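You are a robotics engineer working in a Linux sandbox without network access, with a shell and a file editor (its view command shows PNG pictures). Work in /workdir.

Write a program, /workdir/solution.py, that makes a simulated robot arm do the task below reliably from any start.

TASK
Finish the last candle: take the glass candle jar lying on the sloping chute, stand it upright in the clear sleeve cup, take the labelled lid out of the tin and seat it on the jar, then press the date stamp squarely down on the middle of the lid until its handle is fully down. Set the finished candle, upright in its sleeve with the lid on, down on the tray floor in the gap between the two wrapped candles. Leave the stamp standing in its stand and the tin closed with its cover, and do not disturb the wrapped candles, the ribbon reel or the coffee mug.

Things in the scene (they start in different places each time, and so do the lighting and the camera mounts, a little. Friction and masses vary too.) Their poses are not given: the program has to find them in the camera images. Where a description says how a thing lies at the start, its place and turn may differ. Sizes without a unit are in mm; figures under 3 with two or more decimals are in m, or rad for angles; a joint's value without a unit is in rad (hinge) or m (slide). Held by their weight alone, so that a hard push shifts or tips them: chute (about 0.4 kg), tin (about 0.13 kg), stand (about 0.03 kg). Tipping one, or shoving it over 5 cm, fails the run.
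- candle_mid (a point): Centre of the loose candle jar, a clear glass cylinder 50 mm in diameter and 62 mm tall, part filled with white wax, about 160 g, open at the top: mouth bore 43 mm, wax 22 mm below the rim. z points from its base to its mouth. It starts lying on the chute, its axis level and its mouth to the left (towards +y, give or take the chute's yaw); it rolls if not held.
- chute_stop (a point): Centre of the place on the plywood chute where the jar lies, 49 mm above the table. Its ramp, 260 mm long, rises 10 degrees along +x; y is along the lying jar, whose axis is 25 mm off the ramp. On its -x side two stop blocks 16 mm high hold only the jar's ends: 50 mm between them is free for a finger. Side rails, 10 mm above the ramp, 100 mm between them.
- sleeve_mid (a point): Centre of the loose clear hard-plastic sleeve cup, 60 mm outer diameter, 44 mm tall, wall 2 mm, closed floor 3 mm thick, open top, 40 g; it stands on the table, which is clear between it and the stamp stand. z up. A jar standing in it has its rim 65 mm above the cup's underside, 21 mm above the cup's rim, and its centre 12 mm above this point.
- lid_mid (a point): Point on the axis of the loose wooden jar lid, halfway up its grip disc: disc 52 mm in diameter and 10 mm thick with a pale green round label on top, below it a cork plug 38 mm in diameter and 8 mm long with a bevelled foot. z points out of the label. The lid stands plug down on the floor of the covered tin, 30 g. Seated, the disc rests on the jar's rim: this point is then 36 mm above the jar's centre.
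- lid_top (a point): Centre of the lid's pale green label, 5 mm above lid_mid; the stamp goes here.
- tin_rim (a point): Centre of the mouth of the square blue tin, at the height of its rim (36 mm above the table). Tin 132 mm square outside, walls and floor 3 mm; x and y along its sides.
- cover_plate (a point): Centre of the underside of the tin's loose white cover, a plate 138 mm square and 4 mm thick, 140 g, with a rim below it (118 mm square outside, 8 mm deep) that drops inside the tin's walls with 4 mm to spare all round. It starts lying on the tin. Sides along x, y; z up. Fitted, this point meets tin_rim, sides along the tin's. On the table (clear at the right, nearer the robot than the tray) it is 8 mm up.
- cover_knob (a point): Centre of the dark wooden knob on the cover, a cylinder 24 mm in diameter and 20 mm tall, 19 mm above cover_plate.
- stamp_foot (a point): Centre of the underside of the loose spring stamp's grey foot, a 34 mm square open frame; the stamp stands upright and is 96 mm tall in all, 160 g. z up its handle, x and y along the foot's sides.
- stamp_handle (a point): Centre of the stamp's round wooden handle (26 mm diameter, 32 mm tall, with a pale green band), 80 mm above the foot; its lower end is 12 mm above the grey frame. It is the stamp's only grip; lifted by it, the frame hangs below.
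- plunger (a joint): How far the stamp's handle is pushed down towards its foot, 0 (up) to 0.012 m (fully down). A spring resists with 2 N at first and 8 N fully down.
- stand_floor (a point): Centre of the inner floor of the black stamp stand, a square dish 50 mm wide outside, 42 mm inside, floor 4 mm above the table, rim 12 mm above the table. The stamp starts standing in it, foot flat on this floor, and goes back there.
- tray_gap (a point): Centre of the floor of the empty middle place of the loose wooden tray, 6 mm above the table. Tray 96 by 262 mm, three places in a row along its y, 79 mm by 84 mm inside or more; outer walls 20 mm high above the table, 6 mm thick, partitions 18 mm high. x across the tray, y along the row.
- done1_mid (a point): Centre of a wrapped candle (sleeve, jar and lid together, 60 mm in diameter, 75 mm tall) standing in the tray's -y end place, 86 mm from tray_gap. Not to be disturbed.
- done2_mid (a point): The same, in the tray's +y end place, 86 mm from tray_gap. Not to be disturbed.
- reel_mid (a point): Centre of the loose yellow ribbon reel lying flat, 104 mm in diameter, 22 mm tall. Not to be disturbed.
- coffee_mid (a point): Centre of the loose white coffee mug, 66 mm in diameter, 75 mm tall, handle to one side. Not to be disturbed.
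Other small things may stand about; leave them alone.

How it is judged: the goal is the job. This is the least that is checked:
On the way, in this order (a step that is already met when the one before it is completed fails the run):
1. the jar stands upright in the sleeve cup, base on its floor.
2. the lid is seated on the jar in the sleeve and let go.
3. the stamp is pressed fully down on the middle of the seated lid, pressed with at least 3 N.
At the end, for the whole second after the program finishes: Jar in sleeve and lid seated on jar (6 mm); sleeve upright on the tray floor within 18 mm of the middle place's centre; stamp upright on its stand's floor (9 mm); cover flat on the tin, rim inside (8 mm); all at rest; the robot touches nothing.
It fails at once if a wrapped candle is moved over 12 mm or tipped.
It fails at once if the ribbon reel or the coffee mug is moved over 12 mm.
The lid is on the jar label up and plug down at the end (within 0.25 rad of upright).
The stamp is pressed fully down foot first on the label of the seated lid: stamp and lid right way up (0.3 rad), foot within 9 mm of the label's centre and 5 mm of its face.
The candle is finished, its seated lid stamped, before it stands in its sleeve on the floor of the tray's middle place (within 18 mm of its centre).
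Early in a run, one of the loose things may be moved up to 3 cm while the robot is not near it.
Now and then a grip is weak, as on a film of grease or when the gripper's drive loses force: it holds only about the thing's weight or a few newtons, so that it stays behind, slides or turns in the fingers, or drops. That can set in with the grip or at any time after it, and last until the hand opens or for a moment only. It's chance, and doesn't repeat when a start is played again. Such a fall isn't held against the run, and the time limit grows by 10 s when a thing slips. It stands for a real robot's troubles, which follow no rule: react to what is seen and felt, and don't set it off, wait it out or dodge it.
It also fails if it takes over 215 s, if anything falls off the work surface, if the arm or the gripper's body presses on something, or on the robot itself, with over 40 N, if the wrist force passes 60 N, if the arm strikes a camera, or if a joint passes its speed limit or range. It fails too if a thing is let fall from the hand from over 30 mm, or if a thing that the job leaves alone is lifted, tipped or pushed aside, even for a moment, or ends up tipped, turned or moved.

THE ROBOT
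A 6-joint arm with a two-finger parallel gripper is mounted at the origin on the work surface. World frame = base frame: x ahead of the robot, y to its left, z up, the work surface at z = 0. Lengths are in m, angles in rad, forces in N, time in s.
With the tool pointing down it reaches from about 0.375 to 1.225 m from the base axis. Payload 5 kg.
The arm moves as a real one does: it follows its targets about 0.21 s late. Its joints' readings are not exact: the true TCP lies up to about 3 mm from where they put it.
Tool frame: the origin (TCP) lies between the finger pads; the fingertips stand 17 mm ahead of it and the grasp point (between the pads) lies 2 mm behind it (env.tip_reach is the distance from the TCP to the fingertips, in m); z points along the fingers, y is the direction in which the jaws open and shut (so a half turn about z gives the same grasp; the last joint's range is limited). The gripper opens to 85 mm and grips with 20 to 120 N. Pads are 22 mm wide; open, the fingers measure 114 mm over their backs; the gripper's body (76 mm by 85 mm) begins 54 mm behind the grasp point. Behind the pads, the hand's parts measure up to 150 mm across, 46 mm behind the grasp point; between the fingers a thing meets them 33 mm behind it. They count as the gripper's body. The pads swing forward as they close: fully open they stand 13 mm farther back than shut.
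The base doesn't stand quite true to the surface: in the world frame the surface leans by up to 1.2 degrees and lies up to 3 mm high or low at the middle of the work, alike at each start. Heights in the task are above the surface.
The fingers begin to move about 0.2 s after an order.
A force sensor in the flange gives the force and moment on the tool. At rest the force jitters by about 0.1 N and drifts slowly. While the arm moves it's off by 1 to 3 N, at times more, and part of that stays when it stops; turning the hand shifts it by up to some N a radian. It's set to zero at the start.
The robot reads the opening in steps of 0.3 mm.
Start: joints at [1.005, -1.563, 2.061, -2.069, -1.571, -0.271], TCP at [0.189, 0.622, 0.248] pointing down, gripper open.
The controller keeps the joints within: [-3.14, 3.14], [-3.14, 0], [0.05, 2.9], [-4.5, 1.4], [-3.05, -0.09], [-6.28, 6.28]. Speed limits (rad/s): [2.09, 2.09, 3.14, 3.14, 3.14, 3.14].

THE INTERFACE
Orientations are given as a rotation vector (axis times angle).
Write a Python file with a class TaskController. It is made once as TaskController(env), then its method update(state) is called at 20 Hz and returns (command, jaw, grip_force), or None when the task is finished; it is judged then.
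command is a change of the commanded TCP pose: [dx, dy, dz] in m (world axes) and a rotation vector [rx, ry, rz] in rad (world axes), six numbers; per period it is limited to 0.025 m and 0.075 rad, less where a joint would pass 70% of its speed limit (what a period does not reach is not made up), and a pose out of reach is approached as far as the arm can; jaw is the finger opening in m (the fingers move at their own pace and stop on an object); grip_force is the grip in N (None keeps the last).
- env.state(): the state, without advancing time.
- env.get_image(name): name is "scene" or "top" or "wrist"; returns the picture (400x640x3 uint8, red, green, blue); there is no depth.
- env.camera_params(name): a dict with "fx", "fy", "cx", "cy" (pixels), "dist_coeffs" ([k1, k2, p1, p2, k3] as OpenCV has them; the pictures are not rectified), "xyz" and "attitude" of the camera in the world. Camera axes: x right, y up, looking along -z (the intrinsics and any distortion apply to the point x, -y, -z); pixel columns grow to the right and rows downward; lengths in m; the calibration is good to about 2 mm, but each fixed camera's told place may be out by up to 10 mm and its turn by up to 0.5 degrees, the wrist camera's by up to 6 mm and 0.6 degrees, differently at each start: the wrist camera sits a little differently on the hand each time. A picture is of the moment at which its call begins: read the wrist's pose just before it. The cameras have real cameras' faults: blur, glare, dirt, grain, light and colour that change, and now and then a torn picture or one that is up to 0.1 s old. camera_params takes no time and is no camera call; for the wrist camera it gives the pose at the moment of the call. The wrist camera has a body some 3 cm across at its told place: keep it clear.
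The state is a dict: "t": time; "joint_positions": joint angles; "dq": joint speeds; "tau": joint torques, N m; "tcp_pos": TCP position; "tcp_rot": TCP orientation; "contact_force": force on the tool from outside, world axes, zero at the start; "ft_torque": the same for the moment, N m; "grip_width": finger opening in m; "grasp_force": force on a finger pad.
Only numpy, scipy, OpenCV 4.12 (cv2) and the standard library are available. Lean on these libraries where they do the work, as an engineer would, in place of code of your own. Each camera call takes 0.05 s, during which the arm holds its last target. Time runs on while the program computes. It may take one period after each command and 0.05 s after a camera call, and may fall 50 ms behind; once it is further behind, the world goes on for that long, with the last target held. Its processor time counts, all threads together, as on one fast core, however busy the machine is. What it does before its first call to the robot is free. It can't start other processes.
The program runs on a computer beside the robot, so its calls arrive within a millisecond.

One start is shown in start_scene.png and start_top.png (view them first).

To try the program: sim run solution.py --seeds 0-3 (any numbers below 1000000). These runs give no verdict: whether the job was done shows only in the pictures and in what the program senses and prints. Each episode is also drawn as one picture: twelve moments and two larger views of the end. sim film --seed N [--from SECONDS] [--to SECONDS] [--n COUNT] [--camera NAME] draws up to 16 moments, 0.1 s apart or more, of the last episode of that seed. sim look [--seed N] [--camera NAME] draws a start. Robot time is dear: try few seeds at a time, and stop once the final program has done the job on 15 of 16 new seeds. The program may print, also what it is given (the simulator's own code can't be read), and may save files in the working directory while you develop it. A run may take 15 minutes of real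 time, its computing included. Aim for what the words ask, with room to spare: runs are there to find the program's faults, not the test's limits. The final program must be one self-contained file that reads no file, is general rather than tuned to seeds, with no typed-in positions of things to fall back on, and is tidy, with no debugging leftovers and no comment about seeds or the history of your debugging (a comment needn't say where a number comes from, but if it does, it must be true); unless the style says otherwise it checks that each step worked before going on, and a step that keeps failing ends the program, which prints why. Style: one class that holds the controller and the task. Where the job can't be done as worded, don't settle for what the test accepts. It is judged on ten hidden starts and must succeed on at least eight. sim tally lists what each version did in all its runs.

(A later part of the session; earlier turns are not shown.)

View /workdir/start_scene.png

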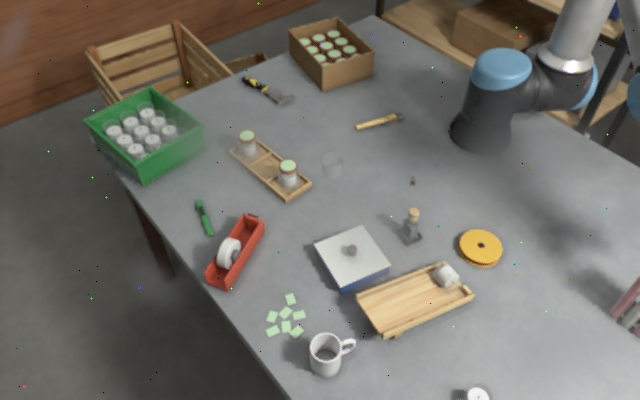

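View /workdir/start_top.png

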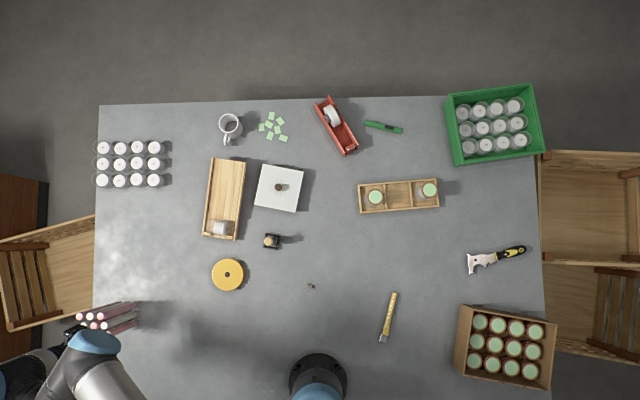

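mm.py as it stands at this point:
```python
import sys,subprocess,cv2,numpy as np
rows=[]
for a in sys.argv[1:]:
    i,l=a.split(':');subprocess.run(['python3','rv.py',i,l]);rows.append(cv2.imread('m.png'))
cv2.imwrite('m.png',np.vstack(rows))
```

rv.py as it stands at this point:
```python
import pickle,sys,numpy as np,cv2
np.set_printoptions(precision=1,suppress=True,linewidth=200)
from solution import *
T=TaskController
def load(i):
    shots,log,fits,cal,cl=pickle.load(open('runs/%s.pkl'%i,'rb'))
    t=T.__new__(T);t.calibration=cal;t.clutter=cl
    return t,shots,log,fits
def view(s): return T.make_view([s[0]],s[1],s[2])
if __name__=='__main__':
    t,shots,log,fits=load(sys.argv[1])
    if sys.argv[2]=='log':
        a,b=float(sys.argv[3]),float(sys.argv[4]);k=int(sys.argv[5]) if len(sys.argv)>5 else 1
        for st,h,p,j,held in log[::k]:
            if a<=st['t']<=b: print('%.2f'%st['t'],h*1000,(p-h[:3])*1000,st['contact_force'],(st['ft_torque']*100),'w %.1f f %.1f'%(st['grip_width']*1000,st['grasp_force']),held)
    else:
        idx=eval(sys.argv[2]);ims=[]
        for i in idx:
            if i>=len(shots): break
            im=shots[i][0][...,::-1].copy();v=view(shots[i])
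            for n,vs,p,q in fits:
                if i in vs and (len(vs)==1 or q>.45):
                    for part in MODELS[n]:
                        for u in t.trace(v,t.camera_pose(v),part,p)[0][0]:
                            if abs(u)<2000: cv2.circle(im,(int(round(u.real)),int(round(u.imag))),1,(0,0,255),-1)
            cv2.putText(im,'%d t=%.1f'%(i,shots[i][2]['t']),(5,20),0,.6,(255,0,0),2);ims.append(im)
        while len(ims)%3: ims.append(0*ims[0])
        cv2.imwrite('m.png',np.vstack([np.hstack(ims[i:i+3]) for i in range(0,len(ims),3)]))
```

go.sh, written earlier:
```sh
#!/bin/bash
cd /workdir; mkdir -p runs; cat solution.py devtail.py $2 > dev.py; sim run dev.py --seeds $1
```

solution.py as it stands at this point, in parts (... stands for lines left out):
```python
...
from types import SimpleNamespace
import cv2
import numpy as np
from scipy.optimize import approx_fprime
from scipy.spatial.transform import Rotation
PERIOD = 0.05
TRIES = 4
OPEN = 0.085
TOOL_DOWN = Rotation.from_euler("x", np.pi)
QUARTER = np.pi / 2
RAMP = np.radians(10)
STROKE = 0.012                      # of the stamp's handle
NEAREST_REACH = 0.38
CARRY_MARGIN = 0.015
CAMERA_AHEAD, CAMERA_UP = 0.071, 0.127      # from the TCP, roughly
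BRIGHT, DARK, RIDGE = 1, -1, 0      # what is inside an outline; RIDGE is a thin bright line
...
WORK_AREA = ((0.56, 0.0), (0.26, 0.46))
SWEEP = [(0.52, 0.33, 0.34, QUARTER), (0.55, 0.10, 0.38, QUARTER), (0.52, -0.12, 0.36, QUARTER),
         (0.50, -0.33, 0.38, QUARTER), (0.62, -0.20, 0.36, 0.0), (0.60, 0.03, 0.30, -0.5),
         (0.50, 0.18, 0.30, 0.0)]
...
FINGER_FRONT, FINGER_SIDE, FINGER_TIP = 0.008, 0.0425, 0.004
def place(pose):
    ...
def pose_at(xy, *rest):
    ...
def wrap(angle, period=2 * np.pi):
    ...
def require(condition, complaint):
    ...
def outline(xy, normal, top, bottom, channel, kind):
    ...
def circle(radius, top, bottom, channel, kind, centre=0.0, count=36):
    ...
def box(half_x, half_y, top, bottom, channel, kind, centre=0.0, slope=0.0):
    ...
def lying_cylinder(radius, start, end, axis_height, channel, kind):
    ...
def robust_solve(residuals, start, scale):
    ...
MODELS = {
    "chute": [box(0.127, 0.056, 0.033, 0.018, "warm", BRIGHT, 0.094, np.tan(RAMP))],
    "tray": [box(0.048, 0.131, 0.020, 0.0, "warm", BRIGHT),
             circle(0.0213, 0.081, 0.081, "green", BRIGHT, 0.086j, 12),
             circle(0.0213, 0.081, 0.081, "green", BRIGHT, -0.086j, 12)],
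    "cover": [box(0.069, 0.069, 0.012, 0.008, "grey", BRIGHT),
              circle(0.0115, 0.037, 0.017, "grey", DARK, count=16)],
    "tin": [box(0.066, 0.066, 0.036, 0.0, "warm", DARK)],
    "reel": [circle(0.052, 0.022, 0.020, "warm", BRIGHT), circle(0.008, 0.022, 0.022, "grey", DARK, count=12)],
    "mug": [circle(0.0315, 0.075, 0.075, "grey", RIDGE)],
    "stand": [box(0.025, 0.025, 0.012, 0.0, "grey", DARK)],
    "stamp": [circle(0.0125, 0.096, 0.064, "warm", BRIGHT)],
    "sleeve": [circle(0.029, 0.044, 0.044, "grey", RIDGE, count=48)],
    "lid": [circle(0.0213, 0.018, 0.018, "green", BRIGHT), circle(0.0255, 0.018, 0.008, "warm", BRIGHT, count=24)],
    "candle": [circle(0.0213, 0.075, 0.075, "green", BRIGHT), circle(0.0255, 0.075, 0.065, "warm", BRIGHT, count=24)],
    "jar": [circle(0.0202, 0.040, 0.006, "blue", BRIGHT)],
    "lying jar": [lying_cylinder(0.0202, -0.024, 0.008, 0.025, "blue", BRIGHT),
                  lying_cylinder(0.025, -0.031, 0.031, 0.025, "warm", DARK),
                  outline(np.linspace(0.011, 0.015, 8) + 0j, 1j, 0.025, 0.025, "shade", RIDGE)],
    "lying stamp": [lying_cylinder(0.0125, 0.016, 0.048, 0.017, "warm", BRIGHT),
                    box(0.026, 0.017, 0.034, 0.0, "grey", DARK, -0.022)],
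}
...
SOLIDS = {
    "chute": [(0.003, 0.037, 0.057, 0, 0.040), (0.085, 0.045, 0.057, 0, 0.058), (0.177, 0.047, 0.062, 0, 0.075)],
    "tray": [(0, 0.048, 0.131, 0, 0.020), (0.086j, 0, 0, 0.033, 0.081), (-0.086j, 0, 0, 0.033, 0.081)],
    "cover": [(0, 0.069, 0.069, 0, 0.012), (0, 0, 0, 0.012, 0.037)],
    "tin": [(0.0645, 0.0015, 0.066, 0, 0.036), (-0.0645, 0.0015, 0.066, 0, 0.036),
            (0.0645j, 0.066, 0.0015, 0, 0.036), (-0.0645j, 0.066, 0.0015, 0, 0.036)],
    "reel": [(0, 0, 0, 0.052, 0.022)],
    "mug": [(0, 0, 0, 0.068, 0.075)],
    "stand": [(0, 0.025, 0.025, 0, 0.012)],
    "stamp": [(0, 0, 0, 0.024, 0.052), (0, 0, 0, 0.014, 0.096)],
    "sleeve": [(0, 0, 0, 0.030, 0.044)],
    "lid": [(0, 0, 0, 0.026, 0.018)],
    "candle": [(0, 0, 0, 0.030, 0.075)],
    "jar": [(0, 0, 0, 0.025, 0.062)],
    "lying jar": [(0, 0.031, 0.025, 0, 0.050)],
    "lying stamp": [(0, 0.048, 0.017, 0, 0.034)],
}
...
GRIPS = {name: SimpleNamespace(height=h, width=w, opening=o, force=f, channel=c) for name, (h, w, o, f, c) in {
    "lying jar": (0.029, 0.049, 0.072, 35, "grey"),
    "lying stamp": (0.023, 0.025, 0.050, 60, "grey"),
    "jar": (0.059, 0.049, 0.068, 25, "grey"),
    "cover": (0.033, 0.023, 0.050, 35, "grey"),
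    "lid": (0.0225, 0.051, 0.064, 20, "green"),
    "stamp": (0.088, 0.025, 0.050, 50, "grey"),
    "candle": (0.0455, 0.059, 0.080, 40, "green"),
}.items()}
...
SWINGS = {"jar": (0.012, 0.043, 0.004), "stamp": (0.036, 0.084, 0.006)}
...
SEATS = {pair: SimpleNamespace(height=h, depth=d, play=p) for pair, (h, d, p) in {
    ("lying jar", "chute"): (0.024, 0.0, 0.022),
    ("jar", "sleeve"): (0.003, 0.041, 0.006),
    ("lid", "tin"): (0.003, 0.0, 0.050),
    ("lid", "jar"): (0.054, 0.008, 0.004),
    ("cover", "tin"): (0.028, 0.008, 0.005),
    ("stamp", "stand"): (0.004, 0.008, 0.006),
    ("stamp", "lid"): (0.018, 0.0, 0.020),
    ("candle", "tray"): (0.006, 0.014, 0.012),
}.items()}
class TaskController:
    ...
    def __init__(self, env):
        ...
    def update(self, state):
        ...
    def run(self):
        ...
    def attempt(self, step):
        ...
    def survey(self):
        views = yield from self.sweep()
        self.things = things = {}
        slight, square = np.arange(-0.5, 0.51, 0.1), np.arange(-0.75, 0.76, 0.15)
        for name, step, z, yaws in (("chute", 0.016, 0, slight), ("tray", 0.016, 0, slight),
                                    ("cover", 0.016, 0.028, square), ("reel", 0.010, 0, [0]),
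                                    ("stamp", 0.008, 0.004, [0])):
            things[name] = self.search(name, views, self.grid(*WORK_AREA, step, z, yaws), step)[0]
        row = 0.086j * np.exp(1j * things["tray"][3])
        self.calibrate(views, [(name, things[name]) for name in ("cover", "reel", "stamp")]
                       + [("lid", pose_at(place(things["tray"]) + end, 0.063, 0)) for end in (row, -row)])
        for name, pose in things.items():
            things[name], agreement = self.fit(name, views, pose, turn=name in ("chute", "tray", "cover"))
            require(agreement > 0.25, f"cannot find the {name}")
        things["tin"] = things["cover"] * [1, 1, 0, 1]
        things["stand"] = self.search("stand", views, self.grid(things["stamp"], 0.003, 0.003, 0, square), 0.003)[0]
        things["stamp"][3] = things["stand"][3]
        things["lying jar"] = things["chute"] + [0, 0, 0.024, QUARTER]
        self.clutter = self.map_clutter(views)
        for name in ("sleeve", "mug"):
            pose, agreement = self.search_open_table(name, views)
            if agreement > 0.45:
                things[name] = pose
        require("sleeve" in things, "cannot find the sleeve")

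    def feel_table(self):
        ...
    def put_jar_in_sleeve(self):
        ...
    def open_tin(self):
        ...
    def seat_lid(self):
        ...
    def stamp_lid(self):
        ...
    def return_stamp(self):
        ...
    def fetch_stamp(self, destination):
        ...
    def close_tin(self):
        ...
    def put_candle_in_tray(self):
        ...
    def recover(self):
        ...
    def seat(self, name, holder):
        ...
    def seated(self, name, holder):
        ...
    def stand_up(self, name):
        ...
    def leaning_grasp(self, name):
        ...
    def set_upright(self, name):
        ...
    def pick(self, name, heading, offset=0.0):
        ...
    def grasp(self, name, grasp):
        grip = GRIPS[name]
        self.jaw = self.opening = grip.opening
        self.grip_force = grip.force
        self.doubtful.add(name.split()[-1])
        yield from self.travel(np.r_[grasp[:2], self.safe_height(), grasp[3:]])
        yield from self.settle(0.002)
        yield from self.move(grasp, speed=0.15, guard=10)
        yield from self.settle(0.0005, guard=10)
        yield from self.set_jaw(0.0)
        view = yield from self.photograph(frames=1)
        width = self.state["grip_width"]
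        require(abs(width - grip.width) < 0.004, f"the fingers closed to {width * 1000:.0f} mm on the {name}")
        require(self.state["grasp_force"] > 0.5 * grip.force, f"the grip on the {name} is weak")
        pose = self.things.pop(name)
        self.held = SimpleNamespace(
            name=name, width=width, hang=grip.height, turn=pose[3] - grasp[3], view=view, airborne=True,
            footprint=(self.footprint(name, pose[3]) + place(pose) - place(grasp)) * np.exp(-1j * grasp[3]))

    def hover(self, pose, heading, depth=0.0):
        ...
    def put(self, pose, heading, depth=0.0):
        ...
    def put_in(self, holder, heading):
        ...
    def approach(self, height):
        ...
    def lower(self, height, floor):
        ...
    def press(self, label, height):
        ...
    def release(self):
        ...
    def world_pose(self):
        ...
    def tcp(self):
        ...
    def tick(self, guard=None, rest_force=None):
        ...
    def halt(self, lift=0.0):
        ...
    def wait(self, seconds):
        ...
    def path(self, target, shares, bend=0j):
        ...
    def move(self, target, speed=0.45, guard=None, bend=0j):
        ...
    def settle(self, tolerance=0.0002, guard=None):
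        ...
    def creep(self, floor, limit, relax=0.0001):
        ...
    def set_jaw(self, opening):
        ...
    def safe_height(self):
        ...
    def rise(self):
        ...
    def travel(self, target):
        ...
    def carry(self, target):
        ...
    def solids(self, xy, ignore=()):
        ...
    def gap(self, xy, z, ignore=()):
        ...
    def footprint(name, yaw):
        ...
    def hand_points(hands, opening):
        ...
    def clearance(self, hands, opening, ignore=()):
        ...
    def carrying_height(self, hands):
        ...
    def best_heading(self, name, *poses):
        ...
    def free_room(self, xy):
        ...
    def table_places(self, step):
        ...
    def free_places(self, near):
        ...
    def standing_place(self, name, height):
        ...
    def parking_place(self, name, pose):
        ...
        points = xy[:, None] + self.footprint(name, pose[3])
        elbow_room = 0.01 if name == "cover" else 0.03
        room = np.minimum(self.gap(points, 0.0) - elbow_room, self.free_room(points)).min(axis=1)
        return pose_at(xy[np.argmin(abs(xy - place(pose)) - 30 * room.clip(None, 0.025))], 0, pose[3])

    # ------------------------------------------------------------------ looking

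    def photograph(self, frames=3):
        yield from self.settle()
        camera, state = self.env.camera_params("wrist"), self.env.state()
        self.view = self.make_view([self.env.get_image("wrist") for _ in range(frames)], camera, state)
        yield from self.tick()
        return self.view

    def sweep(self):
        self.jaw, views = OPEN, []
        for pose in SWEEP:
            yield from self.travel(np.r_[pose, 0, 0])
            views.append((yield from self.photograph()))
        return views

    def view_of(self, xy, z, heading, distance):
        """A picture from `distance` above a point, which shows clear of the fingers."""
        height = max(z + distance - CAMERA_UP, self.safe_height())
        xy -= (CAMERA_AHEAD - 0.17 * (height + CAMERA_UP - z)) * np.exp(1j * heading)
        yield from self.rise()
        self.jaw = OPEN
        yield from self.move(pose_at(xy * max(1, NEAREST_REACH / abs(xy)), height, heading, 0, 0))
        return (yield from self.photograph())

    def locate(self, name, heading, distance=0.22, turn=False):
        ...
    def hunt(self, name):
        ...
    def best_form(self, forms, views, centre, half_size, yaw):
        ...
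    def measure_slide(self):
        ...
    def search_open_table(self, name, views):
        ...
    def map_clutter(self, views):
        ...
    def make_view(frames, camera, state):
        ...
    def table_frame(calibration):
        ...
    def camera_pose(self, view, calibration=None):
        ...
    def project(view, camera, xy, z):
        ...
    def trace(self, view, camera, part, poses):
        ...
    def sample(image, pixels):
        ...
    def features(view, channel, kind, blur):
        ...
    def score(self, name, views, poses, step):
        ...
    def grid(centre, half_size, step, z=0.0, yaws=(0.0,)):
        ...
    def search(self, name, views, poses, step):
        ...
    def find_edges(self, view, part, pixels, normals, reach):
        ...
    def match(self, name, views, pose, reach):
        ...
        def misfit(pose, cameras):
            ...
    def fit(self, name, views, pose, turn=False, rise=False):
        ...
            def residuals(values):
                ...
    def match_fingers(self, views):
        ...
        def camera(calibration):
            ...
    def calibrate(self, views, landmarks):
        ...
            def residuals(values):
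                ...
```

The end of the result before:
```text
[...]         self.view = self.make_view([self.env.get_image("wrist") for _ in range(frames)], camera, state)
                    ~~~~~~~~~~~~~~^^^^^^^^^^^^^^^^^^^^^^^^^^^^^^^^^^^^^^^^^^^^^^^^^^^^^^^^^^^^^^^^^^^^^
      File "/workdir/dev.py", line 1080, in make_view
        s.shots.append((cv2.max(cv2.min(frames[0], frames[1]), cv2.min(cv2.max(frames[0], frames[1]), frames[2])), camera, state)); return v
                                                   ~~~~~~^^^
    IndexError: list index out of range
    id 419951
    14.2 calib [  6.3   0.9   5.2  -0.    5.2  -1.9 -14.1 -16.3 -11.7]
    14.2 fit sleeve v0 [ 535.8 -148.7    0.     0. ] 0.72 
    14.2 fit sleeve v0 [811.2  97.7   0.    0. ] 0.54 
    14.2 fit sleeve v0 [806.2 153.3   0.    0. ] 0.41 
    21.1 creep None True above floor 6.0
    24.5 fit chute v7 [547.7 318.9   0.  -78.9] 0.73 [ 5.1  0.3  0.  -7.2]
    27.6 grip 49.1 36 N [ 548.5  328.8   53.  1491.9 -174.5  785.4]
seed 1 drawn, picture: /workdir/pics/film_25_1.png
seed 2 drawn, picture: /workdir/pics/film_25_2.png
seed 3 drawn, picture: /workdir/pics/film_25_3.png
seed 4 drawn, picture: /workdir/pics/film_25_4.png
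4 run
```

```bash
cd /workdir; python3 - <<'E'
s=open('solution.py').read()
s=s.replace("self.photograph(frames=1)","self.photograph()").replace("def photograph(self, frames=3)","def photograph(self)").replace("for _ in range(frames)]","for _ in range(3)]")
s=s.replace('''            things[name], agreement = self.fit(name, views, pose, turn=name in ("chute", "tray", "cover"))
''','''            yaws = pose[3] + np.array([-0.05, 0, 0.05] if name in ("chute", "tray", "cover") else [0])
            things[name], agreement = self.search(name, views, self.grid(pose, 0.02, 0.005, pose[2], yaws), 0.005)
''')
open('solution.py','w').write(s)
E
./go.sh 1-2 > out.txt; cat out.txt
```

```text
seed 1: ran (145.52 s, 2.17 s of it while the program computed)
  peaks (forces smoothed over 0.04 s; joint_speed as a share of its limit): {'wrist_N': 23.06, 'joint_speed': 0.44}
  printed:
    id 418095
    14.2 calib [  5.6   1.9   0.8   3.9   0.1   2.4 -13.8 -15.5 -11.6]
    14.2 fit sleeve v0 [453.5 132.    0.    0. ] 0.83 
    14.2 fit mug v0 [749.6 153.1   0.    0. ] 1.00 
    14.2 fit mug v0 [360.  28.   0.   0.] 0.45 
    20.0 creep None True above floor 6.6
    23.6 fit chute v7 [503.7 297.5   0.  148.6] 0.80 [-0.9  0.3  0.  -2.3]
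    26.7 grip 49.1 36 N [ 502.3  306.4   53.  1719.4 -174.5  785.4]
    31.3 SLIDE lying jar 0.0
    37.3 creep lying jar True above floor 13.7
    38 s, put jar in sleeve: the jar turned in the fingers
    42.6 HUNT v10 jar [ 586.2  187.3    0.3 1702.6] 0.68
    45.0 fit sleeve v12 [452.6 131.6   0.    0. ] 0.96 [-0.9 -0.4  0.   0. ]
    46.5 fit jar v13 [ 586.3  186.6    0.  1702.6] 0.89 [ 0.1 -0.7  0.   0. ]
    48.9 grip 49.1 25 N [ 586.3  186.6   59.  1701.7    0.     0. ]
    56.5 creep jar True above floor 4.2
    58.6 fit jar v16 [ 453.6  131.8    3.  1702.6] 0.83 [1.  0.2 0.  0. ]
    60.3 fit cover v17 [593.5  15.8  28.   15.1] 0.94 [-0.1  0.2  0.  -0.6]
    62.9 grip 22.6 35 N [ 593.5   15.8   61.  1701.7    0.     0. ]
    69.3 creep cover True above floor 4.0
    72.3 fit tin v20 [593.6  15.    0.   15.8] 1.00 [ 0.  -0.7  0.   0.7]
    73.8 fit lid v21 [587.7  13.2   3.   15.8] 1.00 [-5.9 -1.9  0.   0. ]
    76.5 grip 50.3 20 N [ 587.7   13.2   25.5 2487.1    0.     0. ]
    83.3 creep lid True above floor 4.4
    85.5 fit lid v24 [453.7 131.8  57.   15.8] 1.00 [ 0.1 -0.   0.   0. ]
    87.2 fit stamp v25 [ 469.2  -84.3    4.  -166.1] 0.81 [0.4 0.2 0.  0. ]
    87.2 fit stand v25 [ 467.4  -88.3    0.  -165.1] 0.61 [ 0.7 -4.2  0.   1. ]
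    89.4 grip 24.4 50 N [ 469.2  -84.3   92.  2487.1    0.     0. ]
    94.2 creep stamp True above floor 5.4
    98.3 creep stamp True above floor 2.7
    106.1 creep stamp True above floor 4.2
    108.4 fit stamp v29 [ 469.1  -84.5    4.  -165.1] 0.86 [-0.  -0.2  0.   0. ]
    110.0 fit tin v30 [593.8  15.1   0.   18.5] 0.97 [0.2 0.1 0.  2.8]
    111.8 fit cover v31 [ 460.1 -219.9    0.    15.9] 0.94 [0.1 0.1 0.  0.8]
    114.6 grip 22.6 35 N [ 460.1 -219.9   33.  2487.1    0.     0. ]
    122.9 creep cover True above floor 4.3
    125.5 fit cover v34 [593.9  14.7  28.   17.9] 0.92 [ 0.1 -0.4  0.  -0.6]
    127.3 fit tray v35 [ 634.7 -252.6    0.  -158.4] 0.77 [-0.6  0.3  0.   7. ]
    129.4 fit lid v36 [453.8 131.7  57.   15.8] 1.00 [ 0.  -0.1  0.   0. ]
    132.0 grip 59.1 39 N [ 453.8  131.7   45.5 2487.1    0.     0. ]
    141.7 creep candle True above floor 4.8
    144.1 fit candle v39 [  635.1  -252.      6.  -1059. ] 0.93 [0.3 0.6 0.  0. ]
    Finished after 144 s.
seed 2: ran (135.41 s, 2.06 s of it while the program computed)
  peaks (forces smoothed over 0.04 s; joint_speed as a share of its limit): {'wrist_N': 21.02, 'joint_speed': 0.44}
  printed:
    id 432918
    14.2 calib [  2.7  -3.4  -7.2  -0.5  -1.9   0.1 -15.5  -7.5  -7. ]
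    14.2 fit sleeve v0 [428.6 138.5   0.    0. ] 0.89 
    14.2 fit mug v0 [727.5 144.4   0.    0. ] 1.00 
    20.5 creep None True above floor 6.1
    23.6 fit chute v7 [ 477.   277.9    0.  -178.3] 0.73 [-1.1  0.   0.  -5.3]
    26.8 grip 48.8 36 N [ 479.3  290.7   53.  1392.5 -174.5  785.4]
    33.7 creep lying jar True above floor 3.8
    36.7 fit sleeve v10 [428.5 137.5   0.    0. ] 0.98 [-0.1 -1.   0.   0. ]
    38.1 fit jar v11 [ 525.8  143.     0.  1656.9] 0.89 [ 1.2 -1.   0.   0. ]
    40.5 grip 48.5 25 N [ 525.8  143.    59.  1701.7    0.     0. ]
    48.1 creep jar True above floor 3.6
    50.2 fit jar v14 [ 429.4  137.7    3.  1656.9] 0.92 [0.9 0.1 0.  0. ]
    51.9 fit cover v15 [ 567.2  -20.8   28.  -180.6] 0.94 [-0.   0.1  0.  -0.2]
    54.6 grip 22.6 35 N [ 567.2  -20.8   61.  1701.7    0.     0. ]
    60.8 creep cover True above floor 3.0
    63.8 fit tin v18 [ 567.1  -21.6    0.  -179.2] 1.00 [-0.1 -0.8  0.   1.4]
    65.1 fit lid v19 [ 576.5  -19.7    3.  -179.2] 1.00 [9.4 2.  0.  0. ]
    67.8 grip 50.3 20 N [ 576.5  -19.7   25.5 2225.3    0.     0. ]
    74.9 creep lid True above floor 3.8
    77.1 fit lid v22 [ 429.3  137.7   57.  -179.2] 1.00 [-0.1  0.   0.   0. ]
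    78.8 fit stamp v23 [432.5 -56.3   4.  144.1] 0.94 [-0.2  0.4  0.   0. ]
    78.8 fit stand v23 [430.2 -56.4   0.  116.4] 0.58 [ -4.9  -1.4   0.  -27.6]
    81.0 grip 24.4 50 N [ 432.5  -56.3   92.  2225.3    0.     0. ]
    85.6 creep stamp True above floor 5.7
    89.7 creep stamp True above floor 2.7
    97.5 creep stamp True above floor 4.2
    99.8 fit stamp v27 [432.2 -56.4   4.  116.4] 0.92 [-0.3 -0.1  0.   0. ]
    101.3 fit tin v28 [ 567.4  -21.5    0.  -178.9] 1.00 [0.3 0.1 0.  0.3]
    103.0 fit cover v29 [ 440.  -200.     0.  -180.1] 0.96 [ 0.  -0.   0.   0.5]
    105.8 grip 22.6 35 N [ 440.  -200.    33.  2225.3    0.     0. ]
    113.5 creep cover True above floor 5.3
    116.0 fit cover v32 [ 567.8  -21.8   28.  -179.5] 0.98 [ 0.3 -0.4  0.  -0.5]
    117.8 fit tray v33 [ 625.9 -289.3    0.   183.6] 0.75 [ 0.   0.8  0.  -0.4]
    120.1 fit lid v34 [ 429.3  137.7   57.  -179.2] 1.00 [ 0.  -0.1  0.   0. ]
    122.7 grip 58.8 39 N [ 429.3  137.7   45.5 2225.3    0.     0. ]
    131.7 creep candle True above floor 5.1
    134.0 fit candle v37 [ 626.3 -289.4    6.  -650.1] 0.95 [ 0.4 -0.1  0.   0. ]
    Finished after 134 s.
seed 1 drawn, picture: /workdir/pics/film_27_1.png
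seed 2 drawn, picture: /workdir/pics/film_27_2.png
2 run
```

```bash
cd /workdir; python3 mm.py 418095:[8,9,10] 418095:[25,26,27] 432918:[8,9,23]; python3 rv.py 418095 log 26.5 32 4
```

View /workdir/m.png

View /workdir/pics/film_27_1.png

```text
26.64 [ 502.3  306.4   53.  1719.4 -174.5  785.4] [0.1 0.  0.1] [-1.   5.9  5.8] [ 77.5  47.9 -14.8] w 49.1 f 35.6 None
26.84 [ 502.3  306.4   53.  1719.4 -174.5  785.4] [0.1 0.  0.2] [-1.   6.   5.7] [ 77.1  49.1 -12.3] w 49.1 f 35.6 None
27.19 [ 502.3  306.4   54.6 1719.4 -174.5  785.4] [ 0.1  0.  -1.4] [-0.8  6.1  5.8] [ 79.8  48.9 -12.9] w 49.1 f 35.6 lying jar
27.39 [ 502.3  306.4   82.4 1719.4 -174.5  785.4] [ -0.2  -0.1 -27. ] [-0.   6.9 -1.4] [202.6  64.8   5.1] w 48.8 f 36.3 lying jar
27.59 [ 502.3  306.4  115.1 1719.4 -174.5  785.4] [ -0.1  -0.  -38.7] [ 0.5  6.2 -0.4] [191.6  61.3   5.3] w 48.8 f 36.3 lying jar
27.79 [ 502.3  306.4  121.  1719.4 -174.5  785.4] [  0.2   0.2 -14.9] [-0.1  6.5  1.5] [179.5  55.6   5.6] w 48.8 f 36.3 lying jar
27.99 [ 503.7  304.4  121.  1719.1 -171.7  760.2] [-1.2  2.  -2.5] [ 0.3  7.  -0.2] [191.1  59.8   5.1] w 48.8 f 36.3 lying jar
28.19 [ 509.1  296.5  121.  1718.  -160.4  657.9] [-5.7  8.1 -0.6] [ 0.1  7.2 -0.5] [190.1  61.8   5.8] w 48.8 f 36.3 lying jar
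28.39 [ 517.7  283.9  121.  1716.3 -142.2  494.4] [-10.1  13.9  -0.6] [ 0.5  5.5 -0. ] [168.3  58.5   2.5] w 48.8 f 36.3 lying jar
28.59 [ 528.5  268.   121.  1714.  -119.3  288.4] [-13.5  18.   -1.2] [0.6 5.4 0.2] [131.9  51.    0.9] w 48.8 f 36.4 lying jar
28.79 [ 540.6  250.2  121.  1711.6  -93.8   58.9] [-15.5  20.6  -1.9] [1.1 4.2 0.2] [79.3 39.   1. ] w 48.8 f 36.4 lying jar
28.99 [ 552.9  232.1  121.  1709.1  -67.8 -175.4] [-16.3  21.8  -2.5] [ 1.4  3.1 -0.1] [20.8 23.5 -1.3] w 48.8 f 36.4 lying jar
29.19 [ 564.5  215.1  121.  1706.7  -43.3 -395.5] [-15.8  21.4  -2.8] [ 1.1  1.5 -1.9] [-43.5  11.1  -2.9] w 48.8 f 36.4 lying jar
29.39 [ 574.3  200.7  121.  1704.7  -22.5 -582.6] [-14.1  19.2  -2.5] [ 1.8  1.3 -3.5] [-100.4   -3.4   -3.2] w 48.8 f 36.4 lying jar
29.59 [ 581.4  190.2  121.  1703.3   -7.5 -717.9] [-10.9  14.9  -1.8] [ 2.8  0.1 -4.7] [-147.5  -14.4   -4.2] w 48.8 f 36.5 lying jar
29.79 [ 584.8  185.2  121.  1702.6   -0.3 -782.5] [-6.2  8.3 -1. ] [ 1.9  0.1 -5.5] [-176.1  -19.8   -6.1] w 48.8 f 36.5 lying jar
29.99 [ 585.   185.   121.  1702.6    0.  -785.4] [-1.6  1.9 -0.5] [ 2.1  0.3 -5.7] [-187.4  -21.7   -5.3] w 48.8 f 36.5 lying jar
30.19 [ 585.   185.   114.8 1702.6    0.  -785.4] [-0.3  0.3  6. ] [ 1.5  0.3 -5.3] [-182.7  -16.8   -4.1] w 48.8 f 36.5 lying jar
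30.39 [ 585.   185.    82.1 1702.6    0.  -785.4] [ 0.1 -0.  32.9] [ 2.2  1.1 -4.1] [-173.8  -17.1   -5.7] w 48.8 f 36.5 lying jar
30.59 [ 585.   185.    61.  1702.6    0.  -785.4] [ 0.2 -0.1 28.4] [ 2.7 -0.2 -5.5] [-188.9  -18.9   -5.6] w 48.8 f 36.5 lying jar
30.79 [ 585.   185.    61.  1702.6    0.  -785.4] [-0.2 -0.   6.1] [ 2.1 -0.3 -5.2] [-192.   -19.7   -6.4] w 48.8 f 36.5 lying jar
30.99 [ 585.   185.    61.  1702.6    0.  -785.4] [-0.2  0.   0.8] [ 2.5 -0.5 -5.2] [-184.8  -18.7   -6. ] w 48.8 f 36.5 lying jar
31.34 [ 585.   185.    61.  1702.6    0.  -785.4] [-0.1  0.   0. ] [ 2.1 -0.2 -5.1] [-182.6  -18.8   -5.9] w 48.8 f 36.5 lying jar
31.54 [ 585.   185.    58.  1702.6    0.  -785.4] [-0.1 -0.   2.6] [ 2.3 -0.2 -5.2] [-183.8  -17.6   -3.2] w 48.8 f 36.5 lying jar
31.74 [ 585.   185.    58.  1702.6    0.  -785.4] [-0.1  0.   0.5] [ 1.7 -0.1 -5.1] [-185.   -20.5   -4. ] w 48.8 f 36.5 lying jar
31.94 [ 585.   185.    57.8 1702.6    0.  -785.4] [-0.1  0.   0.2] [ 1.6  0.2 -5.4] [-184.4  -19.3   -4.7] w 48.8 f 36.5 lying jar
```

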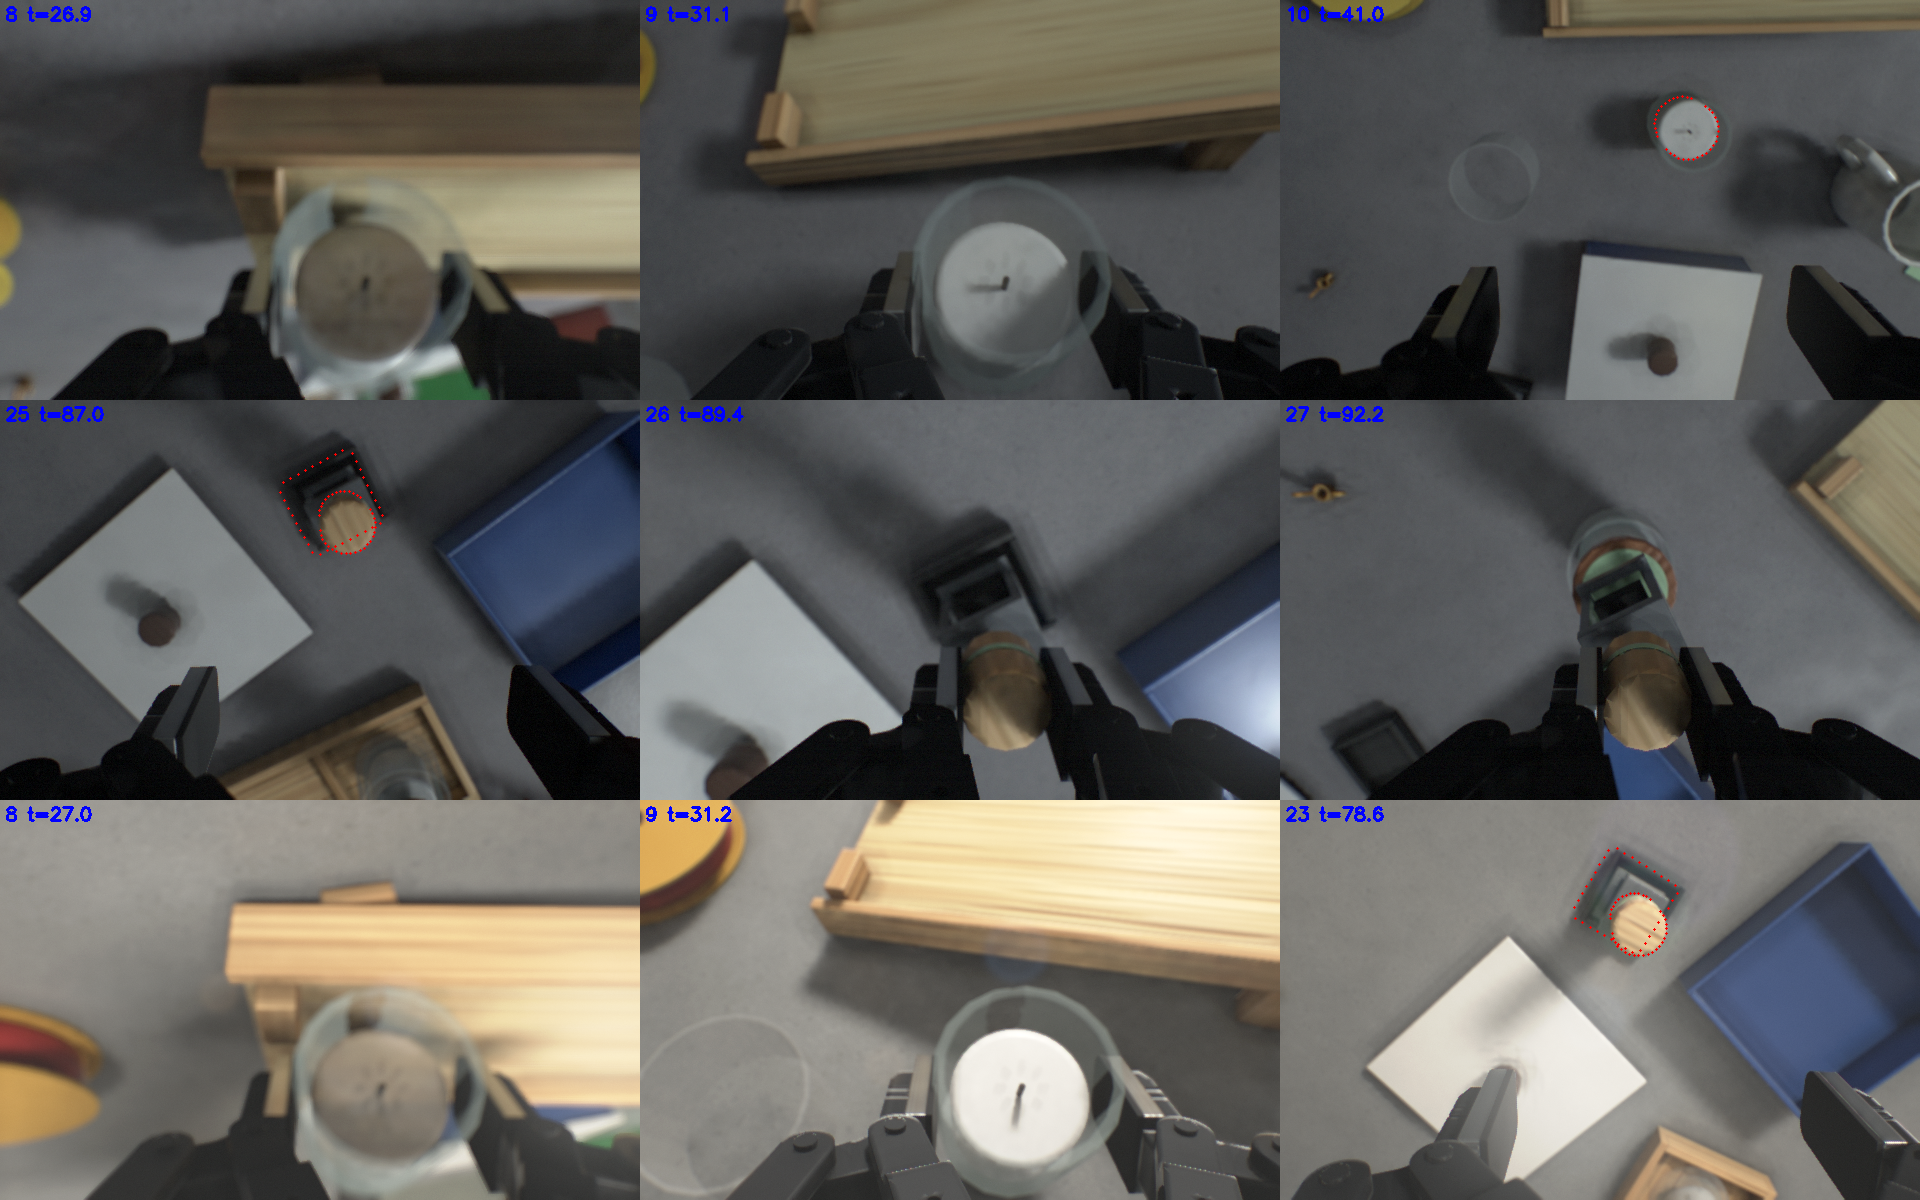

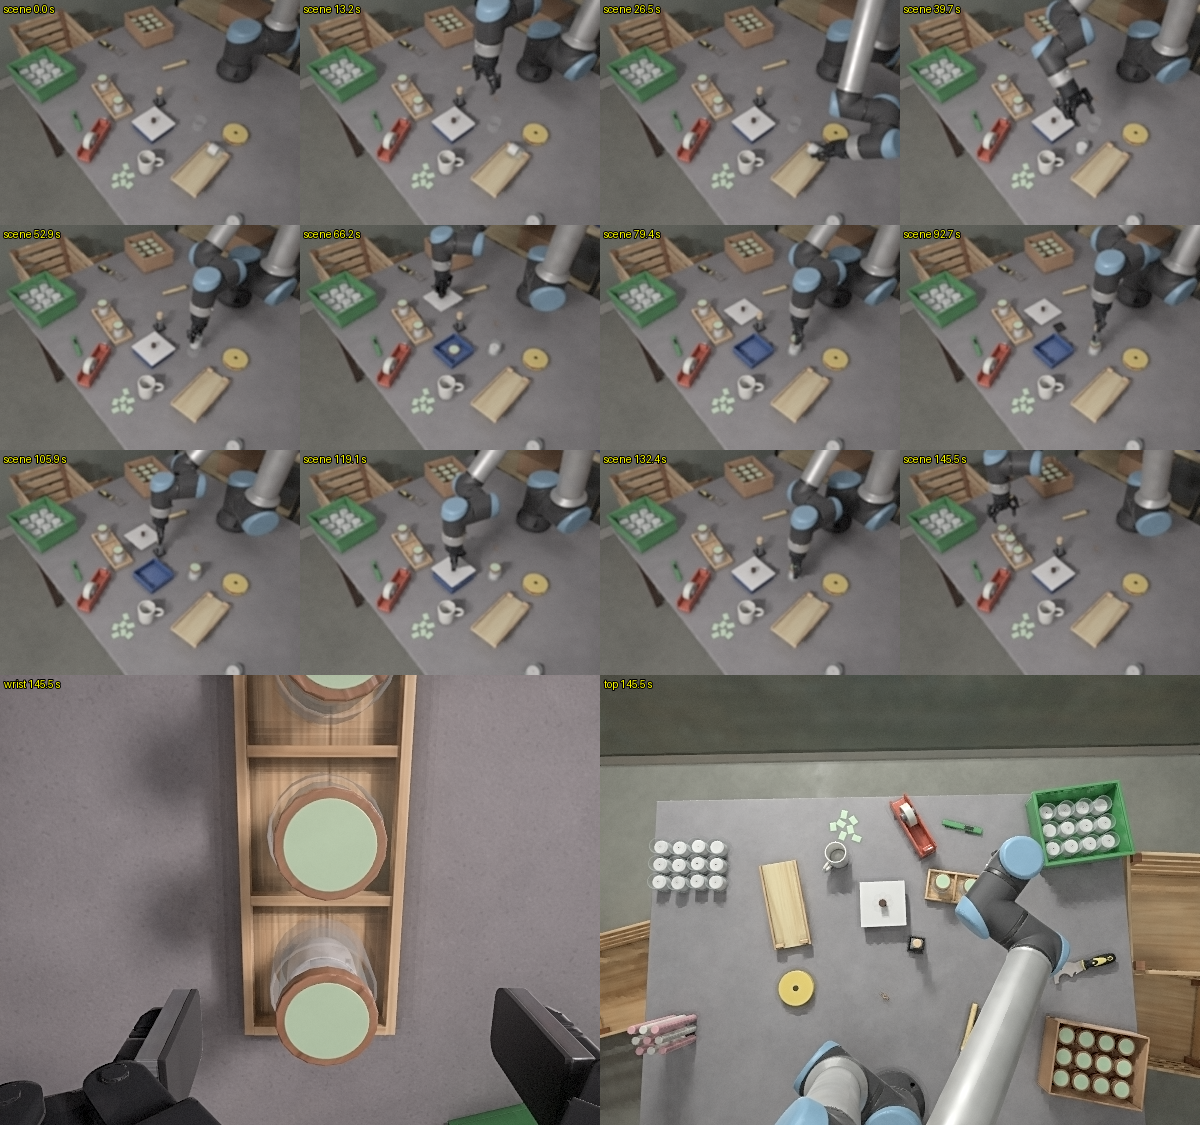

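```bash
cd /workdir; python3 - <<'E'
from rv import *
for i,ts in (('418095',[37.3,56.5,69.3,83.3,106.1,122.9,141.7]),('432918',[33.7,48.1,60.8,74.9,97.5,113.5,131.7])):
    t,shots,log,fits=load(i)
    for T0 in ts:
        f=np.array([l[0]['contact_force'][2] for l in log if T0-.3<l[0]['t']<T0+.5]);print(i,T0,f-f[0])
E
```

```text
418095 37.3 [ 0.   0.3  0.  -0.1 -0.1  3.8  7.8  8.5  6.   3.7  1.6  1.7  1.5  1.5  1.6  1.5]
418095 56.5 [ 0.  -0.2 -0.2 -0.  -0.1  6.3  9.7  9.5  5.7  2.   1.3  1.6  1.8  1.4  1.4  1.4]
418095 69.3 [ 0.  -0.1 -0.   0.2  0.9  6.3  9.7  9.7  4.6  2.7  1.7  1.8  1.6  1.6  1.6  1.5]
418095 83.3 [ 0.  -0.2 -0.  -0.2 -0.3  3.   5.9  6.1  3.   0.6 -0.5 -0.3 -0.6 -0.2 -0.6 -0.6]
418095 106.1 [0.  0.3 0.2 0.  0.1 0.6 3.3 3.  3.2 3.  3.  1.7 1.8 1.6 1.7 1.6]
418095 122.9 [ 0.  -0.3  0.1  0.1  0.2  0.2  4.   6.6  6.6  3.1  2.1  1.9  1.7  1.8  2.   1.7]
418095 141.7 [ 0.   0.1 -0.1 -0.1 -0.2  2.2  5.2  5.2  2.8  1.5  2.7  2.5  2.6  2.4  2.4  2.4]
432918 33.7 [ 0.   0.2  0.1  0.2  0.4  0.5  6.3 13.7 13.8  9.3  6.1  2.2  2.1  2.1  2.1  1.8]
432918 48.1 [ 0.   0.1 -0.  -0.2 -0.1  8.1 12.4 12.5  7.8  3.3  1.7  1.7  1.9  1.9  2.   1.9]
432918 60.8 [ 0.   0.  -0.1 -0.2 -0.1  0.1  7.4 11.6 11.5  5.9  2.   0.9  0.7  1.   0.9  0.7]
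432918 74.9 [ 0.  -0.4 -0.2 -0.5 -0.4 -0.6  1.9  6.7  7.1  4.3  2.2 -0.   0.1 -0.  -0.4  0. ]
432918 97.5 [ 0.  -0.3  0.  -0.2  2.5  3.1  2.9  3.2  3.3  3.5  1.6  1.7  1.6  1.4  1.5  1.4]
432918 113.5 [ 0.   0.  -0.3  0.2  0.7  6.6  9.5  8.8  4.1  1.7  0.7  0.8  0.8  0.7  0.8  0.7]
432918 131.7 [ 0.  -0.1 -0.1  0.1  0.6  4.7  7.5  7.8  5.3  3.3  2.4  2.8  2.2  2.4  2.4  2.2]
```

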